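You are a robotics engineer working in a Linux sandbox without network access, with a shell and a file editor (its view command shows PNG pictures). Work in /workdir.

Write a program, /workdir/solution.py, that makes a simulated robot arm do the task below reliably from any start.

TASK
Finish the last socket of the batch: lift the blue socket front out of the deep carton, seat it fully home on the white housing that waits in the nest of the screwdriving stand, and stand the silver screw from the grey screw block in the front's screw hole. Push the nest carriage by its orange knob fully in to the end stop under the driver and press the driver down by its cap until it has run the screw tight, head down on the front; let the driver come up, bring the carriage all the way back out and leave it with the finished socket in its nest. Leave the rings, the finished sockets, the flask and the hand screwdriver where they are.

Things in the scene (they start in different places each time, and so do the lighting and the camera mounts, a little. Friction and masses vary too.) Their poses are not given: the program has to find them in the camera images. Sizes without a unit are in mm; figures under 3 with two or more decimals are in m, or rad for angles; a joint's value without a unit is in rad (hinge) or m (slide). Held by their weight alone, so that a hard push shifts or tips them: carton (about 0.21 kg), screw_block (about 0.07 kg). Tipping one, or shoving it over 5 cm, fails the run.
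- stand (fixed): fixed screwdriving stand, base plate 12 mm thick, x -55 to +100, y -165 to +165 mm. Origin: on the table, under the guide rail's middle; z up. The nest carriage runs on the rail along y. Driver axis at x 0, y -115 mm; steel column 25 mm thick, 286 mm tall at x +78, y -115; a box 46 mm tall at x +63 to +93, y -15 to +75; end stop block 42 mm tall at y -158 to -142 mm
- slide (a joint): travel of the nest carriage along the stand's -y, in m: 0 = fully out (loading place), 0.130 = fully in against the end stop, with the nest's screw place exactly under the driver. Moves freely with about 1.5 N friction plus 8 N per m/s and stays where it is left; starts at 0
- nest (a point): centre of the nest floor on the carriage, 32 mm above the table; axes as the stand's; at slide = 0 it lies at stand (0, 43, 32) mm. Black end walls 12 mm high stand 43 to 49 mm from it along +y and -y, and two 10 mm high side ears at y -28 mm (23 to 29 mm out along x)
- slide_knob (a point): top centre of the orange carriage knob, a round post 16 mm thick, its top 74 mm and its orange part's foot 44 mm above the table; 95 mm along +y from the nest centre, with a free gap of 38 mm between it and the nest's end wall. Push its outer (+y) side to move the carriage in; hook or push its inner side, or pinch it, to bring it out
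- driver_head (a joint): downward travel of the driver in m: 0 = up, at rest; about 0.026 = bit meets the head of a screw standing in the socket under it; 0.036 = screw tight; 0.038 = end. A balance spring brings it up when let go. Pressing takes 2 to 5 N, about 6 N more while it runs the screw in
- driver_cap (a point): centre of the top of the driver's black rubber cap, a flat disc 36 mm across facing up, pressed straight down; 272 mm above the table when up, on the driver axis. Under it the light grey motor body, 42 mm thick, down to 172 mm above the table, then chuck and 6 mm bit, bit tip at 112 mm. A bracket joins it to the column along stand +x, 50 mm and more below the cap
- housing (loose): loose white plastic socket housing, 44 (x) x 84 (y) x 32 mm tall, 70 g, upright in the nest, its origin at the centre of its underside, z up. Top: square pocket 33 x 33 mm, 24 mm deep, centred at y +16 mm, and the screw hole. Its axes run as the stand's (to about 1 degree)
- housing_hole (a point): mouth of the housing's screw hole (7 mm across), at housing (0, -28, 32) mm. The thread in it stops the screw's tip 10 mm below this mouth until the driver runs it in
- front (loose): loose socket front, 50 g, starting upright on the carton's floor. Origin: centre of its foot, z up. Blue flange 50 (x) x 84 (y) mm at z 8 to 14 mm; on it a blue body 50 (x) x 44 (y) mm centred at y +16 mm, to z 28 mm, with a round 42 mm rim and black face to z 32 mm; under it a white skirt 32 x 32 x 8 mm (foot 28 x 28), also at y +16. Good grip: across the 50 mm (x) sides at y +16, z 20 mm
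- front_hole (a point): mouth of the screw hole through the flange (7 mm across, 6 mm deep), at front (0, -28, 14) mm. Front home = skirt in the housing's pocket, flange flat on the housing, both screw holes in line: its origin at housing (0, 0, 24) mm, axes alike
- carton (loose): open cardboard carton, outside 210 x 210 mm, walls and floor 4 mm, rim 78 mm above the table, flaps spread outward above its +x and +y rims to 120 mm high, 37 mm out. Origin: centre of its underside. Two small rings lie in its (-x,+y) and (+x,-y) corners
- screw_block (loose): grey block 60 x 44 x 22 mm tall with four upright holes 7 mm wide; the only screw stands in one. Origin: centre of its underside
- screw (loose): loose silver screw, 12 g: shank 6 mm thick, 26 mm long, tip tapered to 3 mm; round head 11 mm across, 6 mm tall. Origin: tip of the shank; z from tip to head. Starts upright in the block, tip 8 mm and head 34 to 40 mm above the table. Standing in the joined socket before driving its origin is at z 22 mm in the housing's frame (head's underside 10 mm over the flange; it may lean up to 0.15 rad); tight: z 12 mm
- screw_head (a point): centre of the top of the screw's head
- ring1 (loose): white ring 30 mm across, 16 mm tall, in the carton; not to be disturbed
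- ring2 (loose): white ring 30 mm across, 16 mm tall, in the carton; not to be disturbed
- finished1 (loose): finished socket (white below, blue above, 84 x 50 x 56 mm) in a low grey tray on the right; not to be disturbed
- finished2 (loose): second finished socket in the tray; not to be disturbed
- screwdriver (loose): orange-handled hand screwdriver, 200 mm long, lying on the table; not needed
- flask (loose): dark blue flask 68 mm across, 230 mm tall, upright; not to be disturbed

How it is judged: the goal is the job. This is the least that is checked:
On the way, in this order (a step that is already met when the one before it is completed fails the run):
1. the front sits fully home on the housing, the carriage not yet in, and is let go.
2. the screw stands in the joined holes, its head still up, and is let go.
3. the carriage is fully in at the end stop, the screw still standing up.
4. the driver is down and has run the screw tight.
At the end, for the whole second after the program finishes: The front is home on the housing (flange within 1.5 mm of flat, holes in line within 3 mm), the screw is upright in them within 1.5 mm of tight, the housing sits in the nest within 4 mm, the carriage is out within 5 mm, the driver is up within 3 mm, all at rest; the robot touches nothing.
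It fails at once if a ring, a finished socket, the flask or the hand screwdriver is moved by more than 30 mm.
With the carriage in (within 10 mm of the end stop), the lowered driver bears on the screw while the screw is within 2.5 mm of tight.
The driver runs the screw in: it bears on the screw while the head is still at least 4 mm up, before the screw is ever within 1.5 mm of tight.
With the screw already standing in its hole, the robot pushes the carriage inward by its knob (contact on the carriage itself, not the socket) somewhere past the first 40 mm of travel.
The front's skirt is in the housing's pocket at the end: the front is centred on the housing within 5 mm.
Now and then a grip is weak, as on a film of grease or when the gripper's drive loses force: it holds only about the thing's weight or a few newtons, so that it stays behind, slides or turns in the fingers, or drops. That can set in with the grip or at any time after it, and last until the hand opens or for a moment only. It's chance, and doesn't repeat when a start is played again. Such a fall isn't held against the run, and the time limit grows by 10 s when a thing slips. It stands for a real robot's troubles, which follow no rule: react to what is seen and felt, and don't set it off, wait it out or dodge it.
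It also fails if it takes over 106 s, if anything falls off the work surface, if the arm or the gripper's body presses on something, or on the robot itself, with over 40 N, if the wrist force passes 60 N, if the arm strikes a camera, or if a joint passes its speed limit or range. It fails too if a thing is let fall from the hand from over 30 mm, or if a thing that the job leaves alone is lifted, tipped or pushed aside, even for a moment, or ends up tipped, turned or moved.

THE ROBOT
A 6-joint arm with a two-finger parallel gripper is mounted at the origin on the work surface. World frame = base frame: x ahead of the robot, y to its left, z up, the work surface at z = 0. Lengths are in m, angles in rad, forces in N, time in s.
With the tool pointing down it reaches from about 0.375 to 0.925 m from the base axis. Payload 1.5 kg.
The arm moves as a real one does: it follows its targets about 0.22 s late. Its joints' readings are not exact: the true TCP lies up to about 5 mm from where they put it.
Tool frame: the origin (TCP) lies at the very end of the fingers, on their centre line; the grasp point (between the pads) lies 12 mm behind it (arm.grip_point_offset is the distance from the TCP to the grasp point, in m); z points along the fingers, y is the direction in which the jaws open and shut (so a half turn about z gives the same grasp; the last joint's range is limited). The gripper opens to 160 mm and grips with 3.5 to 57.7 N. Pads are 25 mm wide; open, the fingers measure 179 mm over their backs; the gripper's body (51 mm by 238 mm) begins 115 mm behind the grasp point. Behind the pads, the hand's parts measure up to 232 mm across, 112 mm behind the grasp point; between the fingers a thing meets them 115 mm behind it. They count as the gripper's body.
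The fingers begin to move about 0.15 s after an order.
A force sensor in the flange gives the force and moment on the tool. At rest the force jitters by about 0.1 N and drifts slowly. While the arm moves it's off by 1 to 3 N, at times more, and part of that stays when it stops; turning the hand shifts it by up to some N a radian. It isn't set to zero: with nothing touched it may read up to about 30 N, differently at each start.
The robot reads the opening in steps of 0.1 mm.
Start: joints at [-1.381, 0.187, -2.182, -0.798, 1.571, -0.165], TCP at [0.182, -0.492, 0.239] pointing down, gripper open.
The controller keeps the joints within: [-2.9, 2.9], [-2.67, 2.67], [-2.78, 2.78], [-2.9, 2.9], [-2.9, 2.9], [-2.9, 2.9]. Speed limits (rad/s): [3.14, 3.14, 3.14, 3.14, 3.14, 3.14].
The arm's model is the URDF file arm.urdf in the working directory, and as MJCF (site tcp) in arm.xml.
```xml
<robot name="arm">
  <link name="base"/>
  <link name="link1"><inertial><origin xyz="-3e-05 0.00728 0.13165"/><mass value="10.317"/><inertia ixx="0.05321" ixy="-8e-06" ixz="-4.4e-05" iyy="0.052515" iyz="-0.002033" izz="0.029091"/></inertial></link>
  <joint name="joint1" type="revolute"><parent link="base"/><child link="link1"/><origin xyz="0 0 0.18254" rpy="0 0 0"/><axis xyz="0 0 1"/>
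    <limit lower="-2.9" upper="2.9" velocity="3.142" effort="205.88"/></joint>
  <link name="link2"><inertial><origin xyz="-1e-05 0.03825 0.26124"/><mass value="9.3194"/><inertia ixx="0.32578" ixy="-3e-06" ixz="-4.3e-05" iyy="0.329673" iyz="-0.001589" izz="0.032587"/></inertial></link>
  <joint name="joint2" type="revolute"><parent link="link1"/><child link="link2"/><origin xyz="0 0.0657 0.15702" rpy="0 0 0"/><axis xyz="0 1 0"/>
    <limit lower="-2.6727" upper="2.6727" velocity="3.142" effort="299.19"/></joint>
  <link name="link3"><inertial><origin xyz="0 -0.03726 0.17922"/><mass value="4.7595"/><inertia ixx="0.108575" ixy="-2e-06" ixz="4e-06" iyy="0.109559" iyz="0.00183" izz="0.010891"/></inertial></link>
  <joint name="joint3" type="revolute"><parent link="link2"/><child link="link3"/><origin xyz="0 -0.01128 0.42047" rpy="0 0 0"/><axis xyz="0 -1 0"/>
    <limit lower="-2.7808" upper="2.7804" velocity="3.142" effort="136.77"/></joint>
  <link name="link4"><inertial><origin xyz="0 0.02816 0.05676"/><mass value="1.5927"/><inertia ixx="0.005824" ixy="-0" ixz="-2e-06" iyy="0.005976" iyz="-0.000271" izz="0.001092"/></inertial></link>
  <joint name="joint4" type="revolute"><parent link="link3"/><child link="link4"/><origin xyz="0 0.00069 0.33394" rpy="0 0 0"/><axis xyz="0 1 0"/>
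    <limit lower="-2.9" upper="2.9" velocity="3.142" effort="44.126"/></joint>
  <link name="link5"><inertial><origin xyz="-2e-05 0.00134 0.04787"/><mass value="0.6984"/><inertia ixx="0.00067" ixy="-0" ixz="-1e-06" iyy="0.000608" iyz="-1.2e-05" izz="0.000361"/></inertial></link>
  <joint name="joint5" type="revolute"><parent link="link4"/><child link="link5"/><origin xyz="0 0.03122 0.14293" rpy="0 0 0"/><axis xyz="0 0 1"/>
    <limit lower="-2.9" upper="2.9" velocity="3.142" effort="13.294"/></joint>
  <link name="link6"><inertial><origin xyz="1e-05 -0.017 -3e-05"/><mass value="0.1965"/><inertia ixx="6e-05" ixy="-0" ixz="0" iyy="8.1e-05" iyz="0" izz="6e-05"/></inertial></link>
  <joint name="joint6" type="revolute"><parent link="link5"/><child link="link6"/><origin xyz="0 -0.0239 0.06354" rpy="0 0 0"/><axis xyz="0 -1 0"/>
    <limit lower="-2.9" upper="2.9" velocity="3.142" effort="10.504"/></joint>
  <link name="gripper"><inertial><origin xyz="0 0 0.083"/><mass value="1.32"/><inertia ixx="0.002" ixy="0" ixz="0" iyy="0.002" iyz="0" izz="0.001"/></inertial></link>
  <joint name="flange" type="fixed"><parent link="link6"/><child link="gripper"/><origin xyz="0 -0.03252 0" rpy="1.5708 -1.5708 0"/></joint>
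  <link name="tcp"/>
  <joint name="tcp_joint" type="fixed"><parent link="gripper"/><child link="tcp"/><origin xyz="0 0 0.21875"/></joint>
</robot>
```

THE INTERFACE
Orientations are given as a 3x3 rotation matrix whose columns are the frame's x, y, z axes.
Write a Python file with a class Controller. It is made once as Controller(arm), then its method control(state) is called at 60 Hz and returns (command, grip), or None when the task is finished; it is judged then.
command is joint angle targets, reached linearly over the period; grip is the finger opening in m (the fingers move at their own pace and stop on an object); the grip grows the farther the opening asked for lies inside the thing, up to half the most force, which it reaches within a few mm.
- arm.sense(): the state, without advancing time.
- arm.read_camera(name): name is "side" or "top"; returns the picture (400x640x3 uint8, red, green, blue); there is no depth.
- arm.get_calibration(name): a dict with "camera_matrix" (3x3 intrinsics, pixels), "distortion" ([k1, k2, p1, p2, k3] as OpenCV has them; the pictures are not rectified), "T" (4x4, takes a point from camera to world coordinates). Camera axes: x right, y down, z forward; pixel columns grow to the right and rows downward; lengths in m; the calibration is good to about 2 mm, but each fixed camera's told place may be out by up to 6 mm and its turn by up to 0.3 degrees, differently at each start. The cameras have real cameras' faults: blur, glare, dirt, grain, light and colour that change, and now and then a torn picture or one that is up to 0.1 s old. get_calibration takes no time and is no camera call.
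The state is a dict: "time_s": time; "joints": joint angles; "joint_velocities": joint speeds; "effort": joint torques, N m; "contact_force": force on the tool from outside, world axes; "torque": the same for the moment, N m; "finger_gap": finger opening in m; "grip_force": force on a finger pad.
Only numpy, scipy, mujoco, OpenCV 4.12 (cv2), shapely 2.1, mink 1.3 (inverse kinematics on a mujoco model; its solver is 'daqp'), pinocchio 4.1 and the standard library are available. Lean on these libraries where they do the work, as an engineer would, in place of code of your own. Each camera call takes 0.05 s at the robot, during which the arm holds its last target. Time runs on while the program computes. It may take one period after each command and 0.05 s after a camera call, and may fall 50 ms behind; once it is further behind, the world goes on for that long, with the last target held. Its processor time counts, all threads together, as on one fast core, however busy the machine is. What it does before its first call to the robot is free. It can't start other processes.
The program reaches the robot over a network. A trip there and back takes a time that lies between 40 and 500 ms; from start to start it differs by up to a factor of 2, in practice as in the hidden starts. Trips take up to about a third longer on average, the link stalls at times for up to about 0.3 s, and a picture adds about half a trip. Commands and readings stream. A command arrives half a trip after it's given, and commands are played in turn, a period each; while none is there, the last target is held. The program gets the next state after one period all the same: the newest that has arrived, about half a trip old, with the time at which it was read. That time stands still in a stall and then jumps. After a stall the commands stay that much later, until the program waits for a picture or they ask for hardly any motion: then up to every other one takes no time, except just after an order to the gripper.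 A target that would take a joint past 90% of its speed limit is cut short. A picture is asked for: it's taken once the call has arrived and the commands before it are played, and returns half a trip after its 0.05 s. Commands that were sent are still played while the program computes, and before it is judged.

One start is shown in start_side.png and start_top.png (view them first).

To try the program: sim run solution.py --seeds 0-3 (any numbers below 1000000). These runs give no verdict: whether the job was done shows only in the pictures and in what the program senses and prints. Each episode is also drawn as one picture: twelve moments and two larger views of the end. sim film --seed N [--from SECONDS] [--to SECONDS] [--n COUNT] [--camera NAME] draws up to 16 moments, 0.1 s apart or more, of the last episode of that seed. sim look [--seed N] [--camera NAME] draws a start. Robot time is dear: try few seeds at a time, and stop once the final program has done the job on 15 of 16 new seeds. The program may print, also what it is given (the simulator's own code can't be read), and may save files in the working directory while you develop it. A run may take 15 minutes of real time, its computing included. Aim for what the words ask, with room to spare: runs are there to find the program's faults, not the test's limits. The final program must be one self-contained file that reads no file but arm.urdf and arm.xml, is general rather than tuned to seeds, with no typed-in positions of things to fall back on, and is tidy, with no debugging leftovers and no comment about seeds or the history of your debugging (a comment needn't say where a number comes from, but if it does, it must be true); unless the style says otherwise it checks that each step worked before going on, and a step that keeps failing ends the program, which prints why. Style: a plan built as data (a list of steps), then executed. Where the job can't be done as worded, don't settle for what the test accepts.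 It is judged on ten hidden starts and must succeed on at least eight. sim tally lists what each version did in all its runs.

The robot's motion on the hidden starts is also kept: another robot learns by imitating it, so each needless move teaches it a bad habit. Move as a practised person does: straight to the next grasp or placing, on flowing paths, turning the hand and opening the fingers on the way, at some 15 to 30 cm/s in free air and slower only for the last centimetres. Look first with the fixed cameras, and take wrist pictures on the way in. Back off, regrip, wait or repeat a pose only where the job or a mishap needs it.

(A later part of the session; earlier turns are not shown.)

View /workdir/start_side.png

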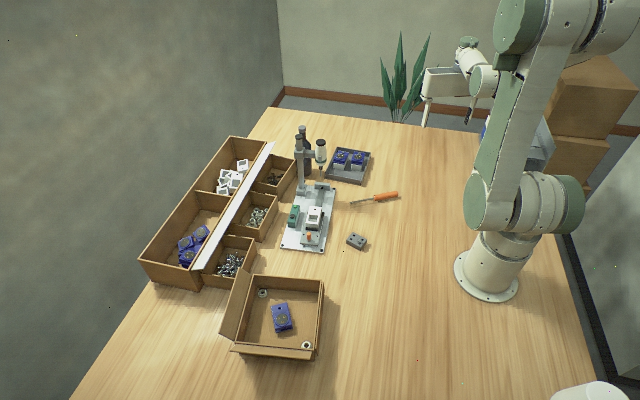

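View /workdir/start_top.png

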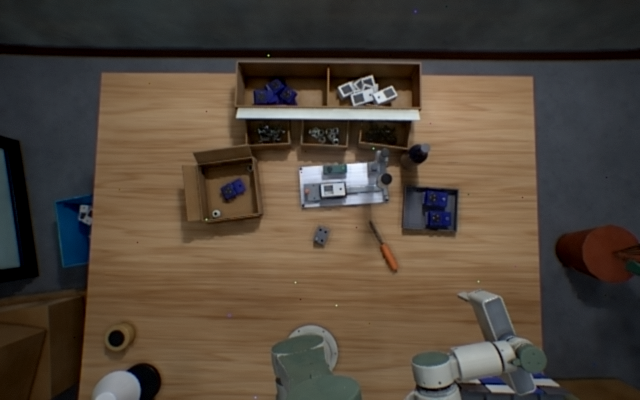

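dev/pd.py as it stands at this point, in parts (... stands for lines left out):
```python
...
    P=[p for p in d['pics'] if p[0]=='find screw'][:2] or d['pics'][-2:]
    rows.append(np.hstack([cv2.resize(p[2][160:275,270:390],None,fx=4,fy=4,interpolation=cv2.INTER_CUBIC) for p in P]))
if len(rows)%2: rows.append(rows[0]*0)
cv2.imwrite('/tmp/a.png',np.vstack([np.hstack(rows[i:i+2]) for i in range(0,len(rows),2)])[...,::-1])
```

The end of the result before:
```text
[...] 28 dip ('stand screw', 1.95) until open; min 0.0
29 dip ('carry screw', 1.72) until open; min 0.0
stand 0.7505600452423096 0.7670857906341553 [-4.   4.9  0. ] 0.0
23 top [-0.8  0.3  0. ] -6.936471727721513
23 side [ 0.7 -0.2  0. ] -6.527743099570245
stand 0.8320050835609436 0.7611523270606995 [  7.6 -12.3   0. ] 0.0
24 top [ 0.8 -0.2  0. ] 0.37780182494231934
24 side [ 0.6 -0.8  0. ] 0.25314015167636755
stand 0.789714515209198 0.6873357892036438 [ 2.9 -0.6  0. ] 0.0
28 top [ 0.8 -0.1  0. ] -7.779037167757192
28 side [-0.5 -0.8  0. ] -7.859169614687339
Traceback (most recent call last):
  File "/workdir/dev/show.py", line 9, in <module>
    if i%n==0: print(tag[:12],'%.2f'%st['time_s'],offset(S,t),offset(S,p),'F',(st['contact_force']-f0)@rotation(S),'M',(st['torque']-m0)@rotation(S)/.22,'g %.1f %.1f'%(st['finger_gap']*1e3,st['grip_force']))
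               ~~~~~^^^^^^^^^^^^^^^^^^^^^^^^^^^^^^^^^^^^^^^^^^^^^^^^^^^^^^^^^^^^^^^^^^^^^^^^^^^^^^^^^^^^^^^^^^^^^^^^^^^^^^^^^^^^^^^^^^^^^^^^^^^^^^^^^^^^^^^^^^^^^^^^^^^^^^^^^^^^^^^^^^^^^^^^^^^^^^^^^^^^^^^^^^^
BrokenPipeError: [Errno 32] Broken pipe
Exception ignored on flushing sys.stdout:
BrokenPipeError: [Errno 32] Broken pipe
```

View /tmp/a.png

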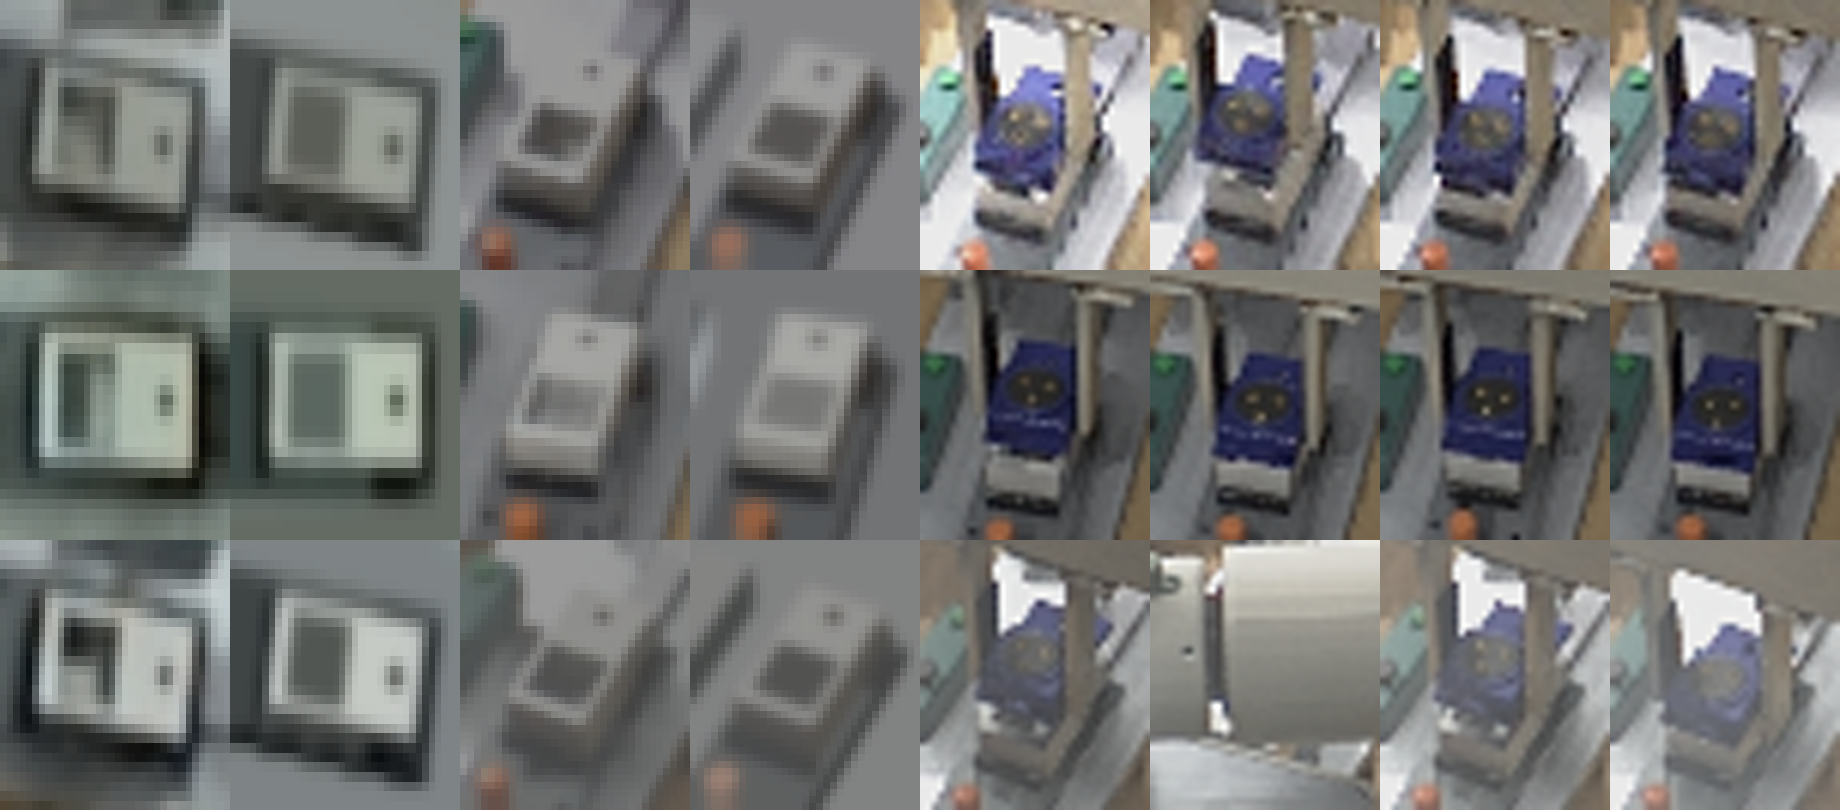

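```bash
cd /workdir; python - <<'E'
s=open('solution.py').read()
def rep(a,b):
    global s
    assert a in s,a
    s=s.replace(a,b)
def between(a,b,new):
    global s
    i=s.index(a); j=s.index(b,i) if b else len(s); s=s[:i]+new+s[j:]
rep("from scipy.spatial.transform import Rotation\n","import shapely\nfrom scipy.spatial.transform import Rotation\n")
rep('''    """A step did not work."""
''','''    """A step did not work."""


class LeftBehind(Setback):
    """The fingers slid off a thing that is still in its place."""


class Unsure(Setback):
    """A step may have worked, but that was not felt."""
''')
rep("FLOORS = (0, CARTON_FLOOR, 12, 32, SEATED_Z, HOUSING_TOP)  # heights at which the front can stand\n","PLATE_TOP, PLATE_END = 12, 165\nSTAND_LEVELS = [PLATE_TOP, 32, SEATED_Z, HOUSING_TOP]  # heights at which the front can stand on the stand\nHEAD_TO_TIP = 29                 # from the middle of the screw's head\n")
rep("rect(-55, 100, -165, 165), 0, 12,","rect(-55, 100, -PLATE_END, PLATE_END), 0, PLATE_TOP,")
rep("BEHIND_HOUSING = [\n    Part('box', rect(63, 93, -15, 75), 12, 46, GREEN, .3),\n","BOX = Part('box', rect(63, 93, -15, 75), 12, 46, GREEN, .3)\nBEHIND_HOUSING = [\n")
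rep("NEST_PARTS = BEHIND_HOUSING + HOUSING_PARTS + BEFORE_HOUSING","CARRIAGE_PARTS = BEHIND_HOUSING + HOUSING_PARTS + BEFORE_HOUSING")
rep("    *NEST_PARTS,\n","    BOX,\n    *CARRIAGE_PARTS,\n")
rep("Shape((1, BEHIND_HOUSING)","Shape((1, [BOX] + BEHIND_HOUSING)")
between("def screw_parts(","def finger_parts",'''def standing_screw_parts(x, y):
    return [Part('shank', disc(x, y, 6), 22, 34, STEEL, .2), Part('head', disc(x, y, 11), 34, 40, STEEL, .2)]


''')
rep("HAND_PARTS = [","""# The origin lies under the head, and the tip points along -y.
LYING_SCREW_PARTS = [
    Part('screw', rect(-2.8, 2.8, -HEAD_TO_TIP, -3), 2, 6, GREY, .3),
    Part('screw', rect(-5, 5, -3, 3), 2, 9, GREY, .3),
]
HAND_PARTS = [""")
rep("HOUSING = Shape(","LYING_SCREW = Shape((0, LYING_SCREW_PARTS))\nHOUSING = Shape(")
rep('''    def whiten(self''','''    def best_of(self, candidates):
        """Takes on the set of poses that explains the picture best."""
        costs = []
        for self.poses in candidates:
            costs.append(self.explain().cost)
        self.poses = candidates[np.argmin(costs)]
        return self

    def scan(self, distances):
        """Moves body 0 along its y axis to the best of these distances (mm), and refines that."""
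        start = self.poses[0]
        self.best_of([np.array([shifted(start, y=y), *self.poses[1:]]) for y in distances])
        return offset(start, self.refine([(0, 1)], rounds=4).poses[0])[1]

    def whiten(self''')
rep('''    turn, shift = divmod''','''    if dark[best, hole] > 0.4 * np.median(dark[best]):
        hole = None
    turn, shift = divmod''')
rep("Returns its pose and the fourth hole.","Returns its pose and the hole that is not dark, if any.")
rep("0, 0], BLOCK_HOLES[hole]","0, 0], hole")
between("    def find_screw(self)","# ------------------------------------------------------------------------------------"+"---- motion",'''    def find_block(self):
        """The block's pose, and that of the screw's tip if it stands in the block."""
        top, side = self.sight('screw block', BLOCK, [0], 0.006, ALL_YAWS[:len(ALL_YAWS) // 2])
        top, hole = filled_hole(self.top, self.pictures[self.top], top)
        if hole is None:
            return midway(top, side), None
        shape = Shape((0, BLOCK_PARTS + standing_screw_parts(*BLOCK_HOLES[hole])))
        top = self.fit(shape, self.top, top, colour_weight=0.5).refine().poses[0]
        side = self.fit(shape, self.side, side).refine().poses[0]
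        block = midway(top, side)
        return block, shifted(block, *BLOCK_HOLES[hole], SCREW_TIP_Z)

    def find_lying_screw(self, before, floors):
        """The screw's pose on one of the floors (height, area), by what is new since `before`."""
        changes, thin = {}, {}
        for camera in self.cameras:
            change = np.log((self.pictures[camera] + 10) / (before[camera] + 10))
            changes[camera] = 128 * np.exp(change - blur(change, 10))
            change = blur(change, 0.7)
            narrow = change - cv2.medianBlur(cv2.medianBlur(change, 5), 5)
            thin[camera] = blur(np.linalg.norm(narrow @ YCC.T * np.float32([1, 3, 3]), axis=2), 1.3)
        spots = []
        for z, area in floors:
            x0, y0, x1, y1 = area.bounds
            xs, ys = np.meshgrid(np.arange(x0, x1, 2 * MM), np.arange(y0, y1, 2 * MM))
            grid = np.dstack([xs, ys, np.full_like(xs, (z + 4) * MM)])
            score = np.sqrt(np.prod([camera.sample(thin[camera], grid) for camera in self.cameras], axis=0))
            score *= shapely.contains_xy(area, xs, ys)
            best = np.unravel_index(score.argmax(), score.shape)
            spots.append((score[best] / np.median(score[score > 0]), np.r_[grid[best][:2], z * MM, 0, 0]))
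        strength, spot = max(spots, key=lambda item: item[0])
        print('   lying', spots)
        if strength < 3:
            raise Setback('the screw is not seen anywhere it could be picked up')
        fits = [Fit(LYING_SCREW, camera, changes[camera], spot, radius=32) for camera in self.cameras]

        def cost(poses):
            for fit, pose in zip(fits, poses):
                fit.poses = pose[None]
            return sum(fit.explain().cost for fit in fits)

        rough = sorted((shifted(spot + (0, 0, 0, yaw, 0), y=y) for yaw in ALL_YAWS for y in (3, 13)),
                       key=lambda pose: cost([pose, pose]))[:3]
        trials = []
        for pose in rough + [shifted(rough[0], y=3 - HEAD_TO_TIP) + (0, 0, 0, np.pi, 0)]:
            cost([pose, pose])
            trials.append([fit.refine().poses[0] for fit in fits])
        print('   ', [(round(cost(t)), np.degrees([t[0][3], t[1][3]]).round(), offset(*t).round(1)) for t in trials])
        screw = midway(*min(trials, key=cost))
        screw[3] = wrap(screw[3])
        return screw

    def fit_over_nest(self, subject, poses, gap):
        """A fit to the last side picture, around one of the bodies named in `poses`."""
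        order = [subject] + [name for name in poses if name != subject]
        groups = [('stand', [BOX]), ('carriage', CARRIAGE_PARTS), ('hand', finger_parts(1, gap)),
                  ('front', FRONT_PARTS), ('hand', finger_parts(-1, gap) + HAND_PARTS)]
        shape = Shape(*[(order.index(name), parts) for name, parts in groups])
        return self.fit(shape, self.side, [poses[name] for name in order])

    def front_in_fingers(self, poses, gap):
        """The front's pose and match in a new side picture, taking its height to be as expected."""
        picture = self.pictures[self.side] = self.side.read()
        expected = poses['front']
        _, rough = search(FRONT, self.side, picture, expected[2] / MM, 0.003, around(expected, 0.018), [expected[3]])
        hand = shifted(poses['hand'], x=offset(expected, rough)[0])
        fit = self.fit_over_nest('front', {'hand': hand, **{**poses, 'hand': hand, 'front': rough}}, gap)
        start, trials = fit.poses, []
        for nearer, pitch in ((-4, 0.0), (3, 0.25)):
            fit.poses = np.array([shifted(rough, y=nearer) + (0, 0, 0, 0, pitch), *start[1:]])
            trials.append(fit.refine(SLIDE + TILT + SLIDE_SECOND, rounds=10).poses)
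        fit.best_of(trials)
        print('   pitch', np.degrees(fit.poses[0, 4]))
        if abs(fit.poses[0, 4]) < 0.06:
            fit.poses[0, 4] = 0
            fit.refine(SLIDE + SLIDE_SECOND)
        return fit.poses[0], fit.explain().match


''')
rep("{'hand': hand, **{**poses, 'hand': hand, 'front': rough}}","{**poses, 'hand': hand, 'front': rough}")
rep("poses, colour_weight=2.0):","poses, colour_weight=2.0, radius=None):")
rep('''        pixels = camera.project(shape.placed(self.poses)[0][shape.bodies == 0])
''','''        if radius:
            pixels = camera.project(place(self.poses[0], np.c_[disc(0, 0, 2 * radius), np.zeros(12)]))
        else:
            pixels = camera.project(shape.placed(self.poses)[0][shape.bodies == 0])
''')
rep('''around the shape's body 0."""''','''around the shape's body 0.

    With `radius`, the part within so many mm of that body's origin is taken instead.
    """''')
# hand
rep("        self.half_turns = 0\n","        self.half_turns = 0\n        self.held_width = None  # of the thing last gripped, until the fingers are opened\n        self.slipped = False    # the grip has been weak since then\n        self.lost_at = None     # where the hand was when the thing left the fingers\n        self.felt = []          # (travel, resistance) during the last press\n")
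rep('''self.target[3:]]

    def forward''','''self.target[3:]]
        if self.holding():
            self.slipped |= state['grip_force'] < FIRM_GRIP
            if self.gap < self.held_width - 3:
                self.lost_at = self.pose

    def holding(self):
        return self.held_width is not None and self.lost_at is None

    def forward''')
rep("        free, done, give_up = self.force(6), 0.0, np.inf\n","        free, free_at, done, give_up = None, -np.inf, 0.0, self.state['time_s'] + 2\n")
rep('''            if reached < -0.5:
                free = self.force(6)
''','''            if free is None or free_at + 0.6 < reached < 0:  # the sensor's zero, while the arm still gets on
                free, free_at = self.force(6), reached
''')
rep("give_up = self.state['time_s'] + 2 * LAG","give_up = max(give_up, self.state['time_s'] + 2 * LAG)")
rep(" Nothing may be in the way before the present target.","")
between("    def grip(",None,'''    def grip(self, width):
        """Closes on a thing so many mm wide, once more if the grip is weak. Returns whether it holds."""
        def firm():
            return self.state['grip_force'] > FIRM_GRIP

        for _ in range(2):
            self.opening = (width - 8) * MM
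            yield from self.wait(lambda: firm() or self.gap < width - 4, 1.2)
            if abs(self.gap - width) > 3:
                break
            if firm():
                self.held_width, self.slipped, self.lost_at = width, False, None
                return True
            yield from self.release(width + 8)
            yield from self.wait(lambda: self.gap > width + 4, 1.0)
        return False

    def release(self, opening):
        """Opens to so many mm, holding still for as long as the fingers take to let go."""
        self.opening, self.held_width = opening * MM, None
        for _ in range(round(0.25 / DT)):
            yield


# ------------------------------------------------------------------------------------------- job

FRONT_WIDTH, HEAD_WIDTH = 50, 11
FRONT_GRIP = (0, -3, 8)   # the TCP in the front's frame, near its centre of mass
SCREW_GRIP = (0, 0, 22)   # the TCP from the screw's tip
CARRY_Z = 100             # a height that clears the carton's rim, the knob and the socket
HOVER_Z = HOUSING_TOP + 15
KNOB_TOUCH = 20.5         # from the knob's axis to the TCP when the fingers' edge touches the knob
KNOB_Z = 54
HOLE_SEARCH = [(0, 0), (0, 3), (0, -3), (0, -6), (0, 6), (2.5, 1.5), (2.5, -1.5), (-2.5, -1.5), (-2.5, 1.5)]


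def footprint(pose, outline):
    return shapely.Polygon(place(pose, np.c_[outline, np.zeros(len(outline))])[:, :2])


class Job:
    """The steps. Poses are kept in the arm's own coordinates, as well as these are known."""

    def __init__(self, arm):
        self.arm, self.hand = arm, Hand()
        self.slide = 0.0            # the carriage's travel, mm
        self.nest_touched = False

    def on_stand(self, y, z):
        return shifted(self.stand, 0, y, z)

    def up_to(self, z):
        """The way straight up to a height, or none if the hand is there already."""
        return [Way(at_height(self.hand.target, z))] if self.hand.target[2] < (z - 5) * MM else []

    def carry(self, name, *ways):
        if not (yield from self.hand.move(*ways, abort=lambda: not self.hand.holding())):
            raise Setback(f'the {name} slipped out of the fingers')

    def survey(self):
        self.home = self.hand.target.copy()
        self.eyes = Eyes(self.arm)
        self.eyes.look()
        self.first_pictures = dict(self.eyes.pictures)
        self.stand = self.eyes.find_stand()
        self.front = self.eyes.find_front([CARTON_FLOOR])
        self.front_start = self.front.copy()
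        self.block, self.screw = self.eyes.find_block()
        if self.screw is None:
            raise Setback('no screw is seen in the block')
        yield from ()

    # The front

    def pick_front(self):
        hand = self.hand
        grasp = shifted(self.front, *FRONT_GRIP)
        hand.prepare_for(grasp[3])
        hand.opening = 84 * MM
        over = at_height(grasp, 150 if abs(grasp[3]) < 1 else 190)
        yield from hand.move(Way(over, rounding=0.08), Way(raised(grasp, 25)), Way(grasp, 0.1))
        yield from hand.settle(10)
        if not (yield from hand.grip(FRONT_WIDTH)):
            raise Setback('the fingers did not close firmly on the front')

    def carry_front(self):
        hand = self.hand
        hover = shifted(self.on_stand(POCKET_Y - self.slide, HOVER_Z), *FRONT_GRIP)
        height = CARRY_Z + FRONT_GRIP[2]
        yield from self.carry('front', Way(at_height(hand.target, height)),
                              Way(at_height(hover, height), rounding=0.025), Way(hover, 0.1))
        yield from hand.settle(1)
        if not hand.holding():
            raise Setback('the front slipped out of the fingers')

    def over_nest(self, front, hand=None):
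        return {'hand': self.hand.pose if hand is None else hand, 'front': front,
                'carriage': self.on_stand(-self.slide, 0), 'stand': self.stand}

    def see_front(self, expected, gap):
        front, match = self.eyes.front_in_fingers(self.over_nest(expected), gap)
        print('   see', match, offset(expected, front))
        if match < 0.55 or abs(front[4]) > 0.3:
            raise Setback('the front is askew')
        return front

    def calibrate(self, front):
        """Ties the cameras to the arm's coordinates by the hand that holds the front, in the last picture."""
        hand = self.hand
        seen = shifted(hand.pose, x=offset(hand.pose, front)[0])
        seen = shifted(seen, y=self.eyes.fit_over_nest('hand', self.over_nest(front, seen), hand.gap).scan(range(-12, 13, 6)))
        if self.nest_touched:
            moved = self.eyes.fit_over_nest('carriage', self.over_nest(front, seen), hand.gap).scan(range(-21, 7, 3))
            print('   carriage', moved)
            self.slide = max(0, self.slide - moved * (abs(moved) > 1.5))
        error = (hand.pose - seen)[:2]
        print('   error', error / MM)
        for pose in (self.stand, self.block, self.screw, self.front_start, front, self.eyes.top.centre, self.eyes.side.centre):
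            pose[:2] += error

    def aim_front(self):
        """Sees how the front lies in the fingers."""
        expected = shifted(self.hand.pose, *np.negative(FRONT_GRIP))
        front = self.see_front(expected, self.hand.gap)
        # To the side camera, a front that has slid down in the fingers looks nearer than it is.
        nearer = offset(expected, front)[1] - 18 * np.sin(front[4])
        if nearer > (1 if self.hand.slipped else 3.5):
            sight = offset(expected, np.r_[self.eyes.side.centre, 0, 0])
            front = self.eyes.side.slid(front, front[2] / MM - nearer * sight[2] / sight[1])
            print('   slid', offset(expected, front))
        self.calibrate(front)
        self.front = front
        yield from ()

    def seat_front(self):
        hand, front = self.hand, self.front
        aims = deque([0, -2.5, 2.5])
        for attempt in range(4):
            self.socket = self.on_stand(POCKET_Y - self.slide + aims[0], SEATED_Z)
            seat = shifted(self.socket, *offset(front, hand.pose))
            seat[4] = hand.pose[4] - front[4]
            start = raised(seat, HOUSING_TOP - SEATED_Z + 3)
            if attempt:
                yield from hand.move(Way(raised(hand.target, 6), GENTLE, 0.002), Way(start, GENTLE))
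                yield from hand.settle(1)
            else:
                yield from hand.move(Way(raised(start, 2), GENTLE, 0.004), Way(start, GENTLE))
            yield from hand.press(seat, lead=4, force=5)
            self.nest_touched = True
            self.socket[:2] += (hand.pose - seat)[:2]
            print('   seat', (hand.pose - seat)[2] / MM)
            if not hand.holding() or hand.pose[2] < seat[2] + 3 * MM:
                return
            # Stopped high: either it is home and hangs low in the fingers, or it stands on the rim.
            yield from hand.settle(1)
            front = self.see_front(self.socket, hand.gap)
            if np.linalg.norm(offset(self.socket, front)) < 3.5:
                self.socket[:2] = front[:2]
                return
            front, slide = self.eyes.side.slid(front, HOUSING_TOP), self.slide
            aimed_well = abs(offset(self.socket, front)[1]) < 2 and not front[4]
            self.calibrate(front)
            if aimed_well and slide == self.slide:
                aims.rotate(-1)
        raise Setback('the skirt does not find the pocket')

    def leave_front(self):
        yield from self.hand.release(64)
        front = self.see_front(self.socket, 64)
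        if np.linalg.norm(offset(self.socket, front)) > 4 or abs(front[4]) > 0.1:
            raise Setback('the front does not sit flat on the housing')
        self.slide = max(0, POCKET_Y - offset(self.stand, self.socket)[1])

    # The screw

    def pick_screw(self):
        hand = self.hand
        self.screw_grip = SCREW_GRIP
        grasp = shifted(np.r_[self.screw[:3], self.stand[3:]], *SCREW_GRIP)
        height, ways = CARRY_Z + 15, []
        if np.linalg.norm(offset(grasp, hand.target)[:2]) > 20:
            ways = [*self.up_to(height), Way(at_height(grasp, height), rounding=0.06)]
        yield from hand.move(*ways, Way(raised(grasp, 20)), Way(grasp, 0.08), then_open=(0.3 if ways else 0, 30))
        yield from hand.settle(6)
        if not (yield from hand.grip(HEAD_WIDTH)):
            raise Setback('the fingers did not close firmly on the screw')

    def over_hole(self, tip_z, x=0, y=0):
        """The hand's pose with the held screw's tip at this height, and x, y off the socket's hole."""
        return shifted(at_height(shifted(self.socket, x, y + HOLE_Y - POCKET_Y), tip_z), *self.screw_grip)

    def screw_lost(self):
        """The setback that fits the place where the screw left the fingers."""
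        if np.linalg.norm(offset(self.screw, self.hand.lost_at) - SCREW_GRIP) < 22:
            return LeftBehind('the screw stayed in the block')
        if np.linalg.norm(offset(self.over_hole(FLANGE_TOP), self.hand.lost_at)[:2]) < 6:
            return Unsure('the screw slipped out of the fingers over the hole')
        return Setback('the screw slipped out of the fingers')

    def carry_screw(self):
        hand = self.hand
        high = self.over_hole(CARRY_Z)
        yield from hand.move(Way(raised(hand.target, 16), 0.1), Way(at_height(hand.target, high[2] / MM), rounding=0.05),
                             Way(high, rounding=0.018), Way(self.over_hole(FLANGE_TOP + 5), GENTLE),
                             abort=lambda: not hand.holding())
        if not hand.holding():
            raise self.screw_lost()

    def stand_screw(self):
        hand = self.hand
        for x, y in HOLE_SEARCH:
            if x or y:
                lifted = raised(hand.target, 3.5)
                beside = at_height(self.over_hole(0, x, y), lifted[2] / MM - 1)
                yield from hand.move(Way(lifted, GENTLE, 0.001), Way(beside, GENTLE))
                yield from hand.settle(1)
            stopped = yield from hand.press(self.over_hole(THREAD_Z - 2.5, x, y), lead=3.5, force=3)
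            tip_z = hand.pose[2] / MM - self.screw_grip[2]
            print('   screw', x, y, stopped, tip_z)
            if not hand.holding():
                raise self.screw_lost()
            if tip_z < FLANGE_TOP - 5:
                if not stopped or abs(tip_z - THREAD_Z) > 2.5:
                    raise Unsure('the screw was not felt to reach the thread')
                yield from hand.release(26)
                return
        raise Setback('the screw does not find the hole')

    # The stand

    def push_in(self):
        hand = self.hand
        touch = self.on_stand(KNOB_Y + KNOB_TOUCH - self.slide, KNOB_Z)
        behind, stop = shifted(touch, y=11), shifted(touch, y=self.slide - TRAVEL)
        yield from hand.move(Way(at_height(hand.target, CARRY_Z + 8), rounding=0.012),
                             Way(at_height(behind, CARRY_Z), rounding=0.02), Way(behind, rounding=0.008),
                             Way(shifted(touch, y=-6), 0.04), Way(shifted(stop, y=2), 0.12), then_open=(0.15, 0))
        stopped = yield from hand.press(shifted(stop, y=-14), lead=6, force=5)
        print('   stop', stopped, offset(stop, hand.pose))
        if not stopped or offset(stop, hand.pose)[1] > 8:
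            raise Setback('the carriage was not felt to reach the end stop')
        self.knob_in = shifted(hand.target, y=-KNOB_TOUCH)
        self.cap = shifted(at_height(self.knob_in, CAP_Z), y=DRIVER_Y - KNOB_Y + TRAVEL)

    def go_to_cap(self):
        clear = shifted(self.hand.target, y=6, z=6)
        yield from self.hand.move(Way(clear, 0.1, 0.005), Way(at_height(clear, CAP_Z + 35), rounding=0.06),
                                  Way(raised(self.cap, 30), rounding=0.025), Way(raised(self.cap, 4), 0.1),
                                  Way(raised(self.cap, 4 - BIT_MEETS), 0.04))

    def drive(self):
        hand = self.hand
        stopped = yield from hand.press(raised(self.cap, -SCREW_TIGHT - 8), lead=4, force=13)
        travel, resistance = np.array(hand.felt).T
        running = resistance[(travel > travel[-1] - 7) & (travel < travel[-1] - 2)]
        print('   drive', stopped, offset(self.cap, hand.pose), np.median(running))

    def pull_out(self):
        hand = self.hand
        touch = shifted(self.knob_in, y=-KNOB_TOUCH)
        gap, out = shifted(self.knob_in, y=-27), shifted(touch, y=TRAVEL)
        yield from hand.move(Way(raised(self.cap, 2), 0.1), Way(raised(self.cap, 28), rounding=0.02),
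                             Way(at_height(gap, CAP_Z + 28), rounding=0.04), Way(at_height(gap, CARRY_Z)),
                             Way(gap, 0.12, 0.004), Way(shifted(touch, y=6), 0.04), Way(shifted(out, y=-1), 0.12))
        stopped = yield from hand.press(shifted(out, y=7), lead=6, force=4)
        print('   out', stopped, offset(out, hand.pose))

    def withdraw(self):
        hand = self.hand
        clear = shifted(hand.target, y=-4, z=4)
        yield from hand.move(Way(clear, GENTLE, 0.003), Way(at_height(clear, 130)))
        yield from hand.settle(3)

    # After a mishap

    def stand_aside(self):
        """Takes the arm back to where it started, out of the cameras' way, and looks."""
        ways = self.up_to(190)
        if ways:
            yield from self.hand.move(*ways)
        self.hand.prepare_for(0)
        yield from self.hand.move(Way(self.home))
        yield from self.hand.settle(5)
        self.eyes.look()

    def put_front_down(self):
        """If the front is still held aloft, stands it on the carton's floor; then lets go."""
        hand = self.hand
        if hand.holding():
            floor = shifted(self.front_start, *FRONT_GRIP)
            yield from hand.move(*self.up_to(150), Way(at_height(floor, 150)), Way(raised(floor, 45)),
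                                 abort=lambda: not hand.holding())
            if hand.holding():
                yield from hand.press(floor, lead=5, force=18)
        yield from hand.release(84)

    def find_front(self):
        hand = self.hand
        yield from hand.move(Way(np.r_[at_height(hand.target, 190)[:4], 0]))
        yield from hand.settle(10)
        self.eyes.look()
        try:
            front = self.eyes.find_front([0] + STAND_LEVELS)
        except Setback:
            yield from self.stand_aside()
            front = self.eyes.find_front([0] + STAND_LEVELS)
        if footprint(self.stand, STAND_PARTS[0].outline).contains(shapely.Point(front[:2])):
            self.front = self.eyes.find_front(STAND_LEVELS)
        else:
            in_carton = np.linalg.norm(offset(self.front_start, front)[:2]) < 100
            self.front = self.eyes.find_front([CARTON_FLOOR if in_carton else 0])

    def feel_for_screw(self):
        """Lets go, and pinches at a height that only a screw standing in the hole reaches."""
        hand = self.hand
        yield from hand.release(26)
        yield from hand.move(Way(at_height(self.over_hole(0), FLANGE_TOP + HEAD_WIDTH + 1), GENTLE))
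        yield from hand.wait(lambda: hand.lag() < 2 and hand.gap > 20, 2)
        found = yield from hand.grip(HEAD_WIDTH)
        yield from hand.release(26)
        if not found:
            raise Setback('no screw stands in the hole')

    def find_screw(self):
        hand = self.hand
        if hand.holding():
            table = shifted(self.on_stand(KNOB_Y, 0), -85, 0, self.screw_grip[2])
            yield from hand.move(*self.up_to(130), Way(at_height(table, 130)), Way(raised(table, 10), 0.1))
            yield from hand.press(raised(table, -4), lead=4, force=3)
        yield from hand.release(30)
        yield from self.stand_aside()
        self.block, screw = self.eyes.find_block()
        if screw is None:
            raise Fallen('the screw is not in the block')
        self.screw = screw

    def pick_lying_screw(self):
        hand = self.hand
        plate, block = footprint(self.stand, STAND_PARTS[0].outline), footprint(self.block, BLOCK_PARTS[0].outline)
        fittings = shapely.union_all([footprint(self.stand, part.outline) for part in STAND_PARTS if 12 < part.z1 < 100])
        within = shapely.LineString([self.block[:2], self.socket[:2]]).buffer(0.12)
        within -= shapely.Point(self.front_start[:2]).buffer(0.11)
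        floors = [(0, within - plate - block.buffer(3 * MM)), (PLATE_TOP, within & plate - fittings.buffer(5 * MM))]
        screw = self.eyes.find_lying_screw(self.first_pictures, floors)
        obstacles = fittings if screw[2] else plate | block

        def room(along):
            return min(obstacles.distance(footprint(shifted(screw, y=along), rect(9 * side, 19 * side, -12.5, 12.5)))
                       for side in (1, -1))

        along = max((0, 4, -4), key=lambda along: min(room(along), 4 * MM))
        print('   room', along, room(along))
        if room(along) < 1 * MM:
            raise Setback('the fallen screw lies where the fingers have no room')
        grasp = shifted(screw, y=along)
        hand.prepare_for(grasp[3])
        yield from hand.move(Way(at_height(grasp, 170), rounding=0.05), Way(raised(grasp, 25)),
                             Way(raised(grasp, 5), GENTLE), then_open=(0, 18))
        yield from hand.press(raised(grasp, -4), lead=2.5, force=3)
        yield from hand.move(Way(raised(hand.target, 1), GENTLE))
        yield from hand.settle(0.5)
        print('   floor', hand.pose[2] / MM)
        if not (yield from hand.grip(HEAD_WIDTH)):
            raise Setback('the fingers did not close on the fallen screw\\'s head')
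        self.screw_grip = (0, along, HEAD_TO_TIP - 4.5)

    def right_screw(self):
        """Sets the tip against the end of the plate and swings the lightly held head up over it."""
        hand = self.hand
        tip = shifted(self.stand, -30, PLATE_END, 6)
        # The first push sets the head at a known place between the pads.
        along = self.screw_grip[1] - 4
        head_to_hand = np.array([0, along, -4.5])

        def head_at(y, z):
            return shifted(tip, *(head_to_hand + (0, y, z)))

        start = head_at(HEAD_TO_TIP + 11, 3.5)
        yield from self.carry('screw', Way(at_height(hand.target, CARRY_Z + 15)),
                              Way(at_height(start, CARRY_Z + 15), rounding=0.02), Way(raised(start, 15)), Way(start, GENTLE))
        hand.opening = LIGHT_GRIP * MM
        yield from hand.settle(1)
        arc = [Way(head_at(HEAD_TO_TIP * np.sin(lean), HEAD_TO_TIP * np.cos(lean)), 0.02, 0.003)
               for lean in np.radians([83, 70, 55, 40, 25])]
        yield from hand.move(*arc, Way(head_at(3, HEAD_TO_TIP), 0.02))
        yield from hand.settle(0.8)
        hand.opening = (HEAD_WIDTH - 8) * MM
        self.screw_grip = tuple(head_to_hand + (0, 0, HEAD_TO_TIP))
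        if not hand.holding():
            raise Setback('the screw slipped out of the fingers')


# A step: what to do, the step that follows, and the step to go to for each kind of setback.
Step = namedtuple('Step', 'name action then remedies')
REGRIP_FRONT = {Setback: 'put front down'}
REGAIN_SCREW = {LeftBehind: 'pick screw', Unsure: 'feel for screw', Setback: 'find screw'}
PLAN = [
    Step('survey', Job.survey, 'pick front', {Setback: 'survey'}),
    Step('pick front', Job.pick_front, 'carry front', REGRIP_FRONT),
    Step('carry front', Job.carry_front, 'aim front', REGRIP_FRONT),
    Step('aim front', Job.aim_front, 'seat front', REGRIP_FRONT),
    Step('seat front', Job.seat_front, 'leave front', REGRIP_FRONT),
    Step('leave front', Job.leave_front, 'pick screw', {Setback: 'find front'}),
    Step('pick screw', Job.pick_screw, 'carry screw', REGAIN_SCREW),
    Step('carry screw', Job.carry_screw, 'stand screw', REGAIN_SCREW),
    Step('stand screw', Job.stand_screw, 'push in', REGAIN_SCREW),
    Step('push in', Job.push_in, 'go to cap', {}),
    Step('go to cap', Job.go_to_cap, 'drive', {}),
    Step('drive', Job.drive, 'pull out', {}),
    Step('pull out', Job.pull_out, 'withdraw', {}),
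    Step('withdraw', Job.withdraw, None, {}),
    # After a mishap only:
    Step('put front down', Job.put_front_down, 'find front', {}),
    Step('find front', Job.find_front, 'pick front', {Setback: 'find front'}),
    Step('feel for screw', Job.feel_for_screw, 'push in', {Setback: 'find screw'}),
    Step('find screw', Job.find_screw, 'pick screw', {Fallen: 'pick lying screw', Setback: 'find screw'}),
    Step('pick lying screw', Job.pick_lying_screw, 'right screw', {Setback: 'find screw'}),
    Step('right screw', Job.right_screw, 'carry screw', {Setback: 'find screw'}),
]
MOST_SETBACKS = 3


class Controller:
    def __init__(self, arm):
        self.job = Job(arm)
        self.periods = self.execute(PLAN)

    def execute(self, plan):
        steps, setbacks = {step.name: step for step in plan}, Counter()
        self.step = plan[0]
        while True:
            try:
                yield from self.step.action(self.job)
                following = self.step.then
            except Setback as setback:
                setbacks[self.step.name] += 1
                following = self.step.remedies.get(type(setback)) if setbacks[self.step.name] < MOST_SETBACKS else None
                print(f'{"Setback" if following else "Giving up"} at "{self.step.name}": {setback}')
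            if not following:
                return
            self.step = steps[following]

    def control(self, state):
        self.job.hand.update(state)
        if next(self.periods, 'finished') == 'finished':
            return None
        return self.job.hand.command()
''')
rep('class Unsure(','class Fallen(Setback):\n    """The screw no longer stands in a hole."""\n\n\nclass Unsure(')
rep("KNOB_Z = 54\n","KNOB_Z = 54\nLIGHT_GRIP = 9.9          # an opening at which the screw can turn between the pads\n")
open('solution.py','w').write(s)
E
cat > dev/h9.py <<'E'
from h import *
import solution
rows=[]
for sd in sys.argv[1:]:
    d,a,e=load(sd); j=Job(a); j.eyes=e; j.first_pictures=dict(e.pictures); j.stand=e.find_stand(); j.front_start=e.find_front([4]); j.socket=j.on_stand(59,56)
    a.q=[p[2] for p in d['pics'] if p[0]=='find screw'][:2]
    if not a.q: continue
    e.look(); j.block,s=e.find_block(); print('SEED',sd,s)
    got=[]; o=e.find_lying_screw
    def w(*k): got.append(o(*k)); raise Setback('')
    e.find_lying_screw=w
    try: next(j.pick_lying_screw())
    except Setback as x: print(x)
    P=got[0] if got else j.block; row=[]
    for c in e.cameras:
        u=np.int32(c.project(place(P,(0,-13,0)))); im=cv2.resize(np.uint8(e.pictures[c])[u[1]-15:u[1]+15,u[0]-15:u[0]+15,::-1],None,fx=10,fy=10,interpolation=cv2.INTER_CUBIC)
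        if got:
            q=np.int32((c.project(place(P,[(0,0,5.5),(0,-29,2)]))-u+15.5)*10); cv2.circle(im,tuple(q[0].tolist()),3,(0,0,255),-1);cv2.circle(im,tuple(q[1].tolist()),2,(0,255,0),-1)
        cv2.putText(im,sd,(2,15),0,.6,(255,0,0)); row.append(im)
    rows.append(np.hstack(row))
while len(rows)%3: rows.append(rows[0]*0)
cv2.imwrite('/tmp/a.png',np.vstack([np.hstack(rows[i:i+3]) for i in range(0,len(rows),3)]))
E
python dev/h9.py d22 d23 d25 d26 d27 d28 d29 11 13| grep -v -e '^stand' -e ^front -e '^screw b'
```

View /tmp/a.png

```text
SEED d22 None
   lying [(np.float32(21.28959), array([ 0.5, -0.1,  0. ,  0. ,  0. ])), (np.float32(29.526417), array([ 0.6, -0.1,  0. ,  0. ,  0. ]))]
    [(1123, array([-171., -124.]), array([-13.2,  19.6,   0. ])), (1124, array([-186., -192.]), array([-7. , 19.2,  0. ])), (1116, array([ -99., -106.]), array([11.1, 14.8,  0. ])), (1092, array([57., 38.]), array([ -1.6, -10.1,   0. ]))]

SEED d23 None
   lying [(np.float32(20.578394), array([ 0.5, -0.1,  0. ,  0. ,  0. ])), (np.float32(12.8561125), array([ 0.6, -0.1,  0. ,  0. ,  0. ]))]
    [(63, array([-102., -104.]), array([1.3, 2.7, 0. ])), (63, array([ -97., -104.]), array([2.3, 2.6, 0. ])), (63, array([-110., -103.]), array([-1. ,  2.8,  0. ])), (64, array([76., 70.]), array([ 1. , -3.2,  0. ]))]

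SEED d25 [ 0.4  0.   0.  -0.3  0. ]
   lying [(np.float32(8.321127), array([0.5, 0. , 0. , 0. , 0. ])), (np.float32(12.875839), array([ 0.6, -0.1,  0. ,  0. ,  0. ]))]
    [(696, array([-26., -67.]), array([11.2,  7.1,  0. ])), (705, array([-48., -79.]), array([ 7.3, 10.1,  0. ])), (714, array([-20., -53.]), array([15.3,  4.3,  0. ])), (698, array([159., 117.]), array([ 3.4, -8.4,  0. ]))]

SEED d26 None
   lying [(np.float32(16.379332), array([ 0.5, -0.1,  0. ,  0. ,  0. ])), (np.float32(28.712112), array([ 0.6, -0.1,  0. ,  0. ,  0. ]))]
    [(1047, array([  5., -13.]), array([-14.1,  -2.3,   0. ])), (994, array([ -0., -65.]), array([-13.8, -18.4,   0. ])), (1042, array([1., 9.]), array([-17.9,  -1.5,   0. ])), (1050, array([178., 164.]), array([20.9,  4.6,  0. ]))]

SEED d27 None
   lying [(np.float32(26.185505), array([ 0.5, -0. ,  0. ,  0. ,  0. ])), (np.float32(17.165604), array([ 0.6, -0.1,  0. ,  0. ,  0. ]))]
    [(157, array([56., 62.]), array([-1.7, -2. ,  0. ])), (157, array([50., 63.]), array([-3. , -2.9,  0. ])), (156, array([71., 62.]), array([-0.1, -6.1,  0. ])), (157, array([230., 247.]), array([-1.3, -0.6,  0. ]))]

SEED d28 None
   lying [(np.float32(10.73206), array([0.5, 0. , 0. , 0. , 0. ])), (np.float32(20.679873), array([ 0.7, -0. ,  0. ,  0. ,  0. ]))]
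    [(512, array([-37., -83.]), array([15.8, -2. ,  0. ])), (517, array([ -60., -105.]), array([11.6, 13.1,  0. ])), (512, array([-30., -66.]), array([ 7. , -7.7,  0. ])), (495, array([127.,  93.]), array([-1.7, -1.1,  0. ]))]

SEED d29 None
   lying [(np.float32(22.625599), array([0.4, 0. , 0. , 0. , 0. ])), (np.float32(26.146015), array([ 0.6, -0.1,  0. ,  0. ,  0. ]))]
    [(908, array([-100., -109.]), array([11.6, 20.8,  0. ])), (915, array([-107., -100.]), array([ 7.8, 22.9,  0. ])), (916, array([-106.,  -86.]), array([ 6.5, 22.5,  0. ])), (949, array([57., 55.]), array([ -0.6, -13.6,   0. ]))]

SEED 11 None
   lying [(np.float32(6.818898), array([ 0.4, -0. ,  0. ,  0. ,  0. ])), (np.float32(16.701422), array([ 0.6, -0.1,  0. ,  0. ,  0. ]))]
    [(506, array([-33., -69.]), array([14.1,  2.3,  0. ])), (510, array([ -8., -76.]), array([18.6, -5. ,  0. ])), (540, array([-52., -97.]), array([9.8, 9.1, 0. ])), (498, array([135., 116.]), array([-2., -3.,  0.]))]

SEED 13 [ 0.4  0.1  0.  -3.   0. ]
   lying [(np.float32(3.8842332), array([0.4, 0. , 0. , 0. , 0. ])), (np.float32(17.306887), array([ 0.7, -0.1,  0. ,  0. ,  0. ]))]
    [(1193, array([-27., -23.]), array([-18.8,  -0.8,   0. ])), (1160, array([171., 191.]), array([ 10.6, -13.7,   0. ])), (1194, array([-30., -22.]), array([-20.3,   3.3,   0. ])), (1213, array([155., 142.]), array([14.2, 11.9,  0. ]))]
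```

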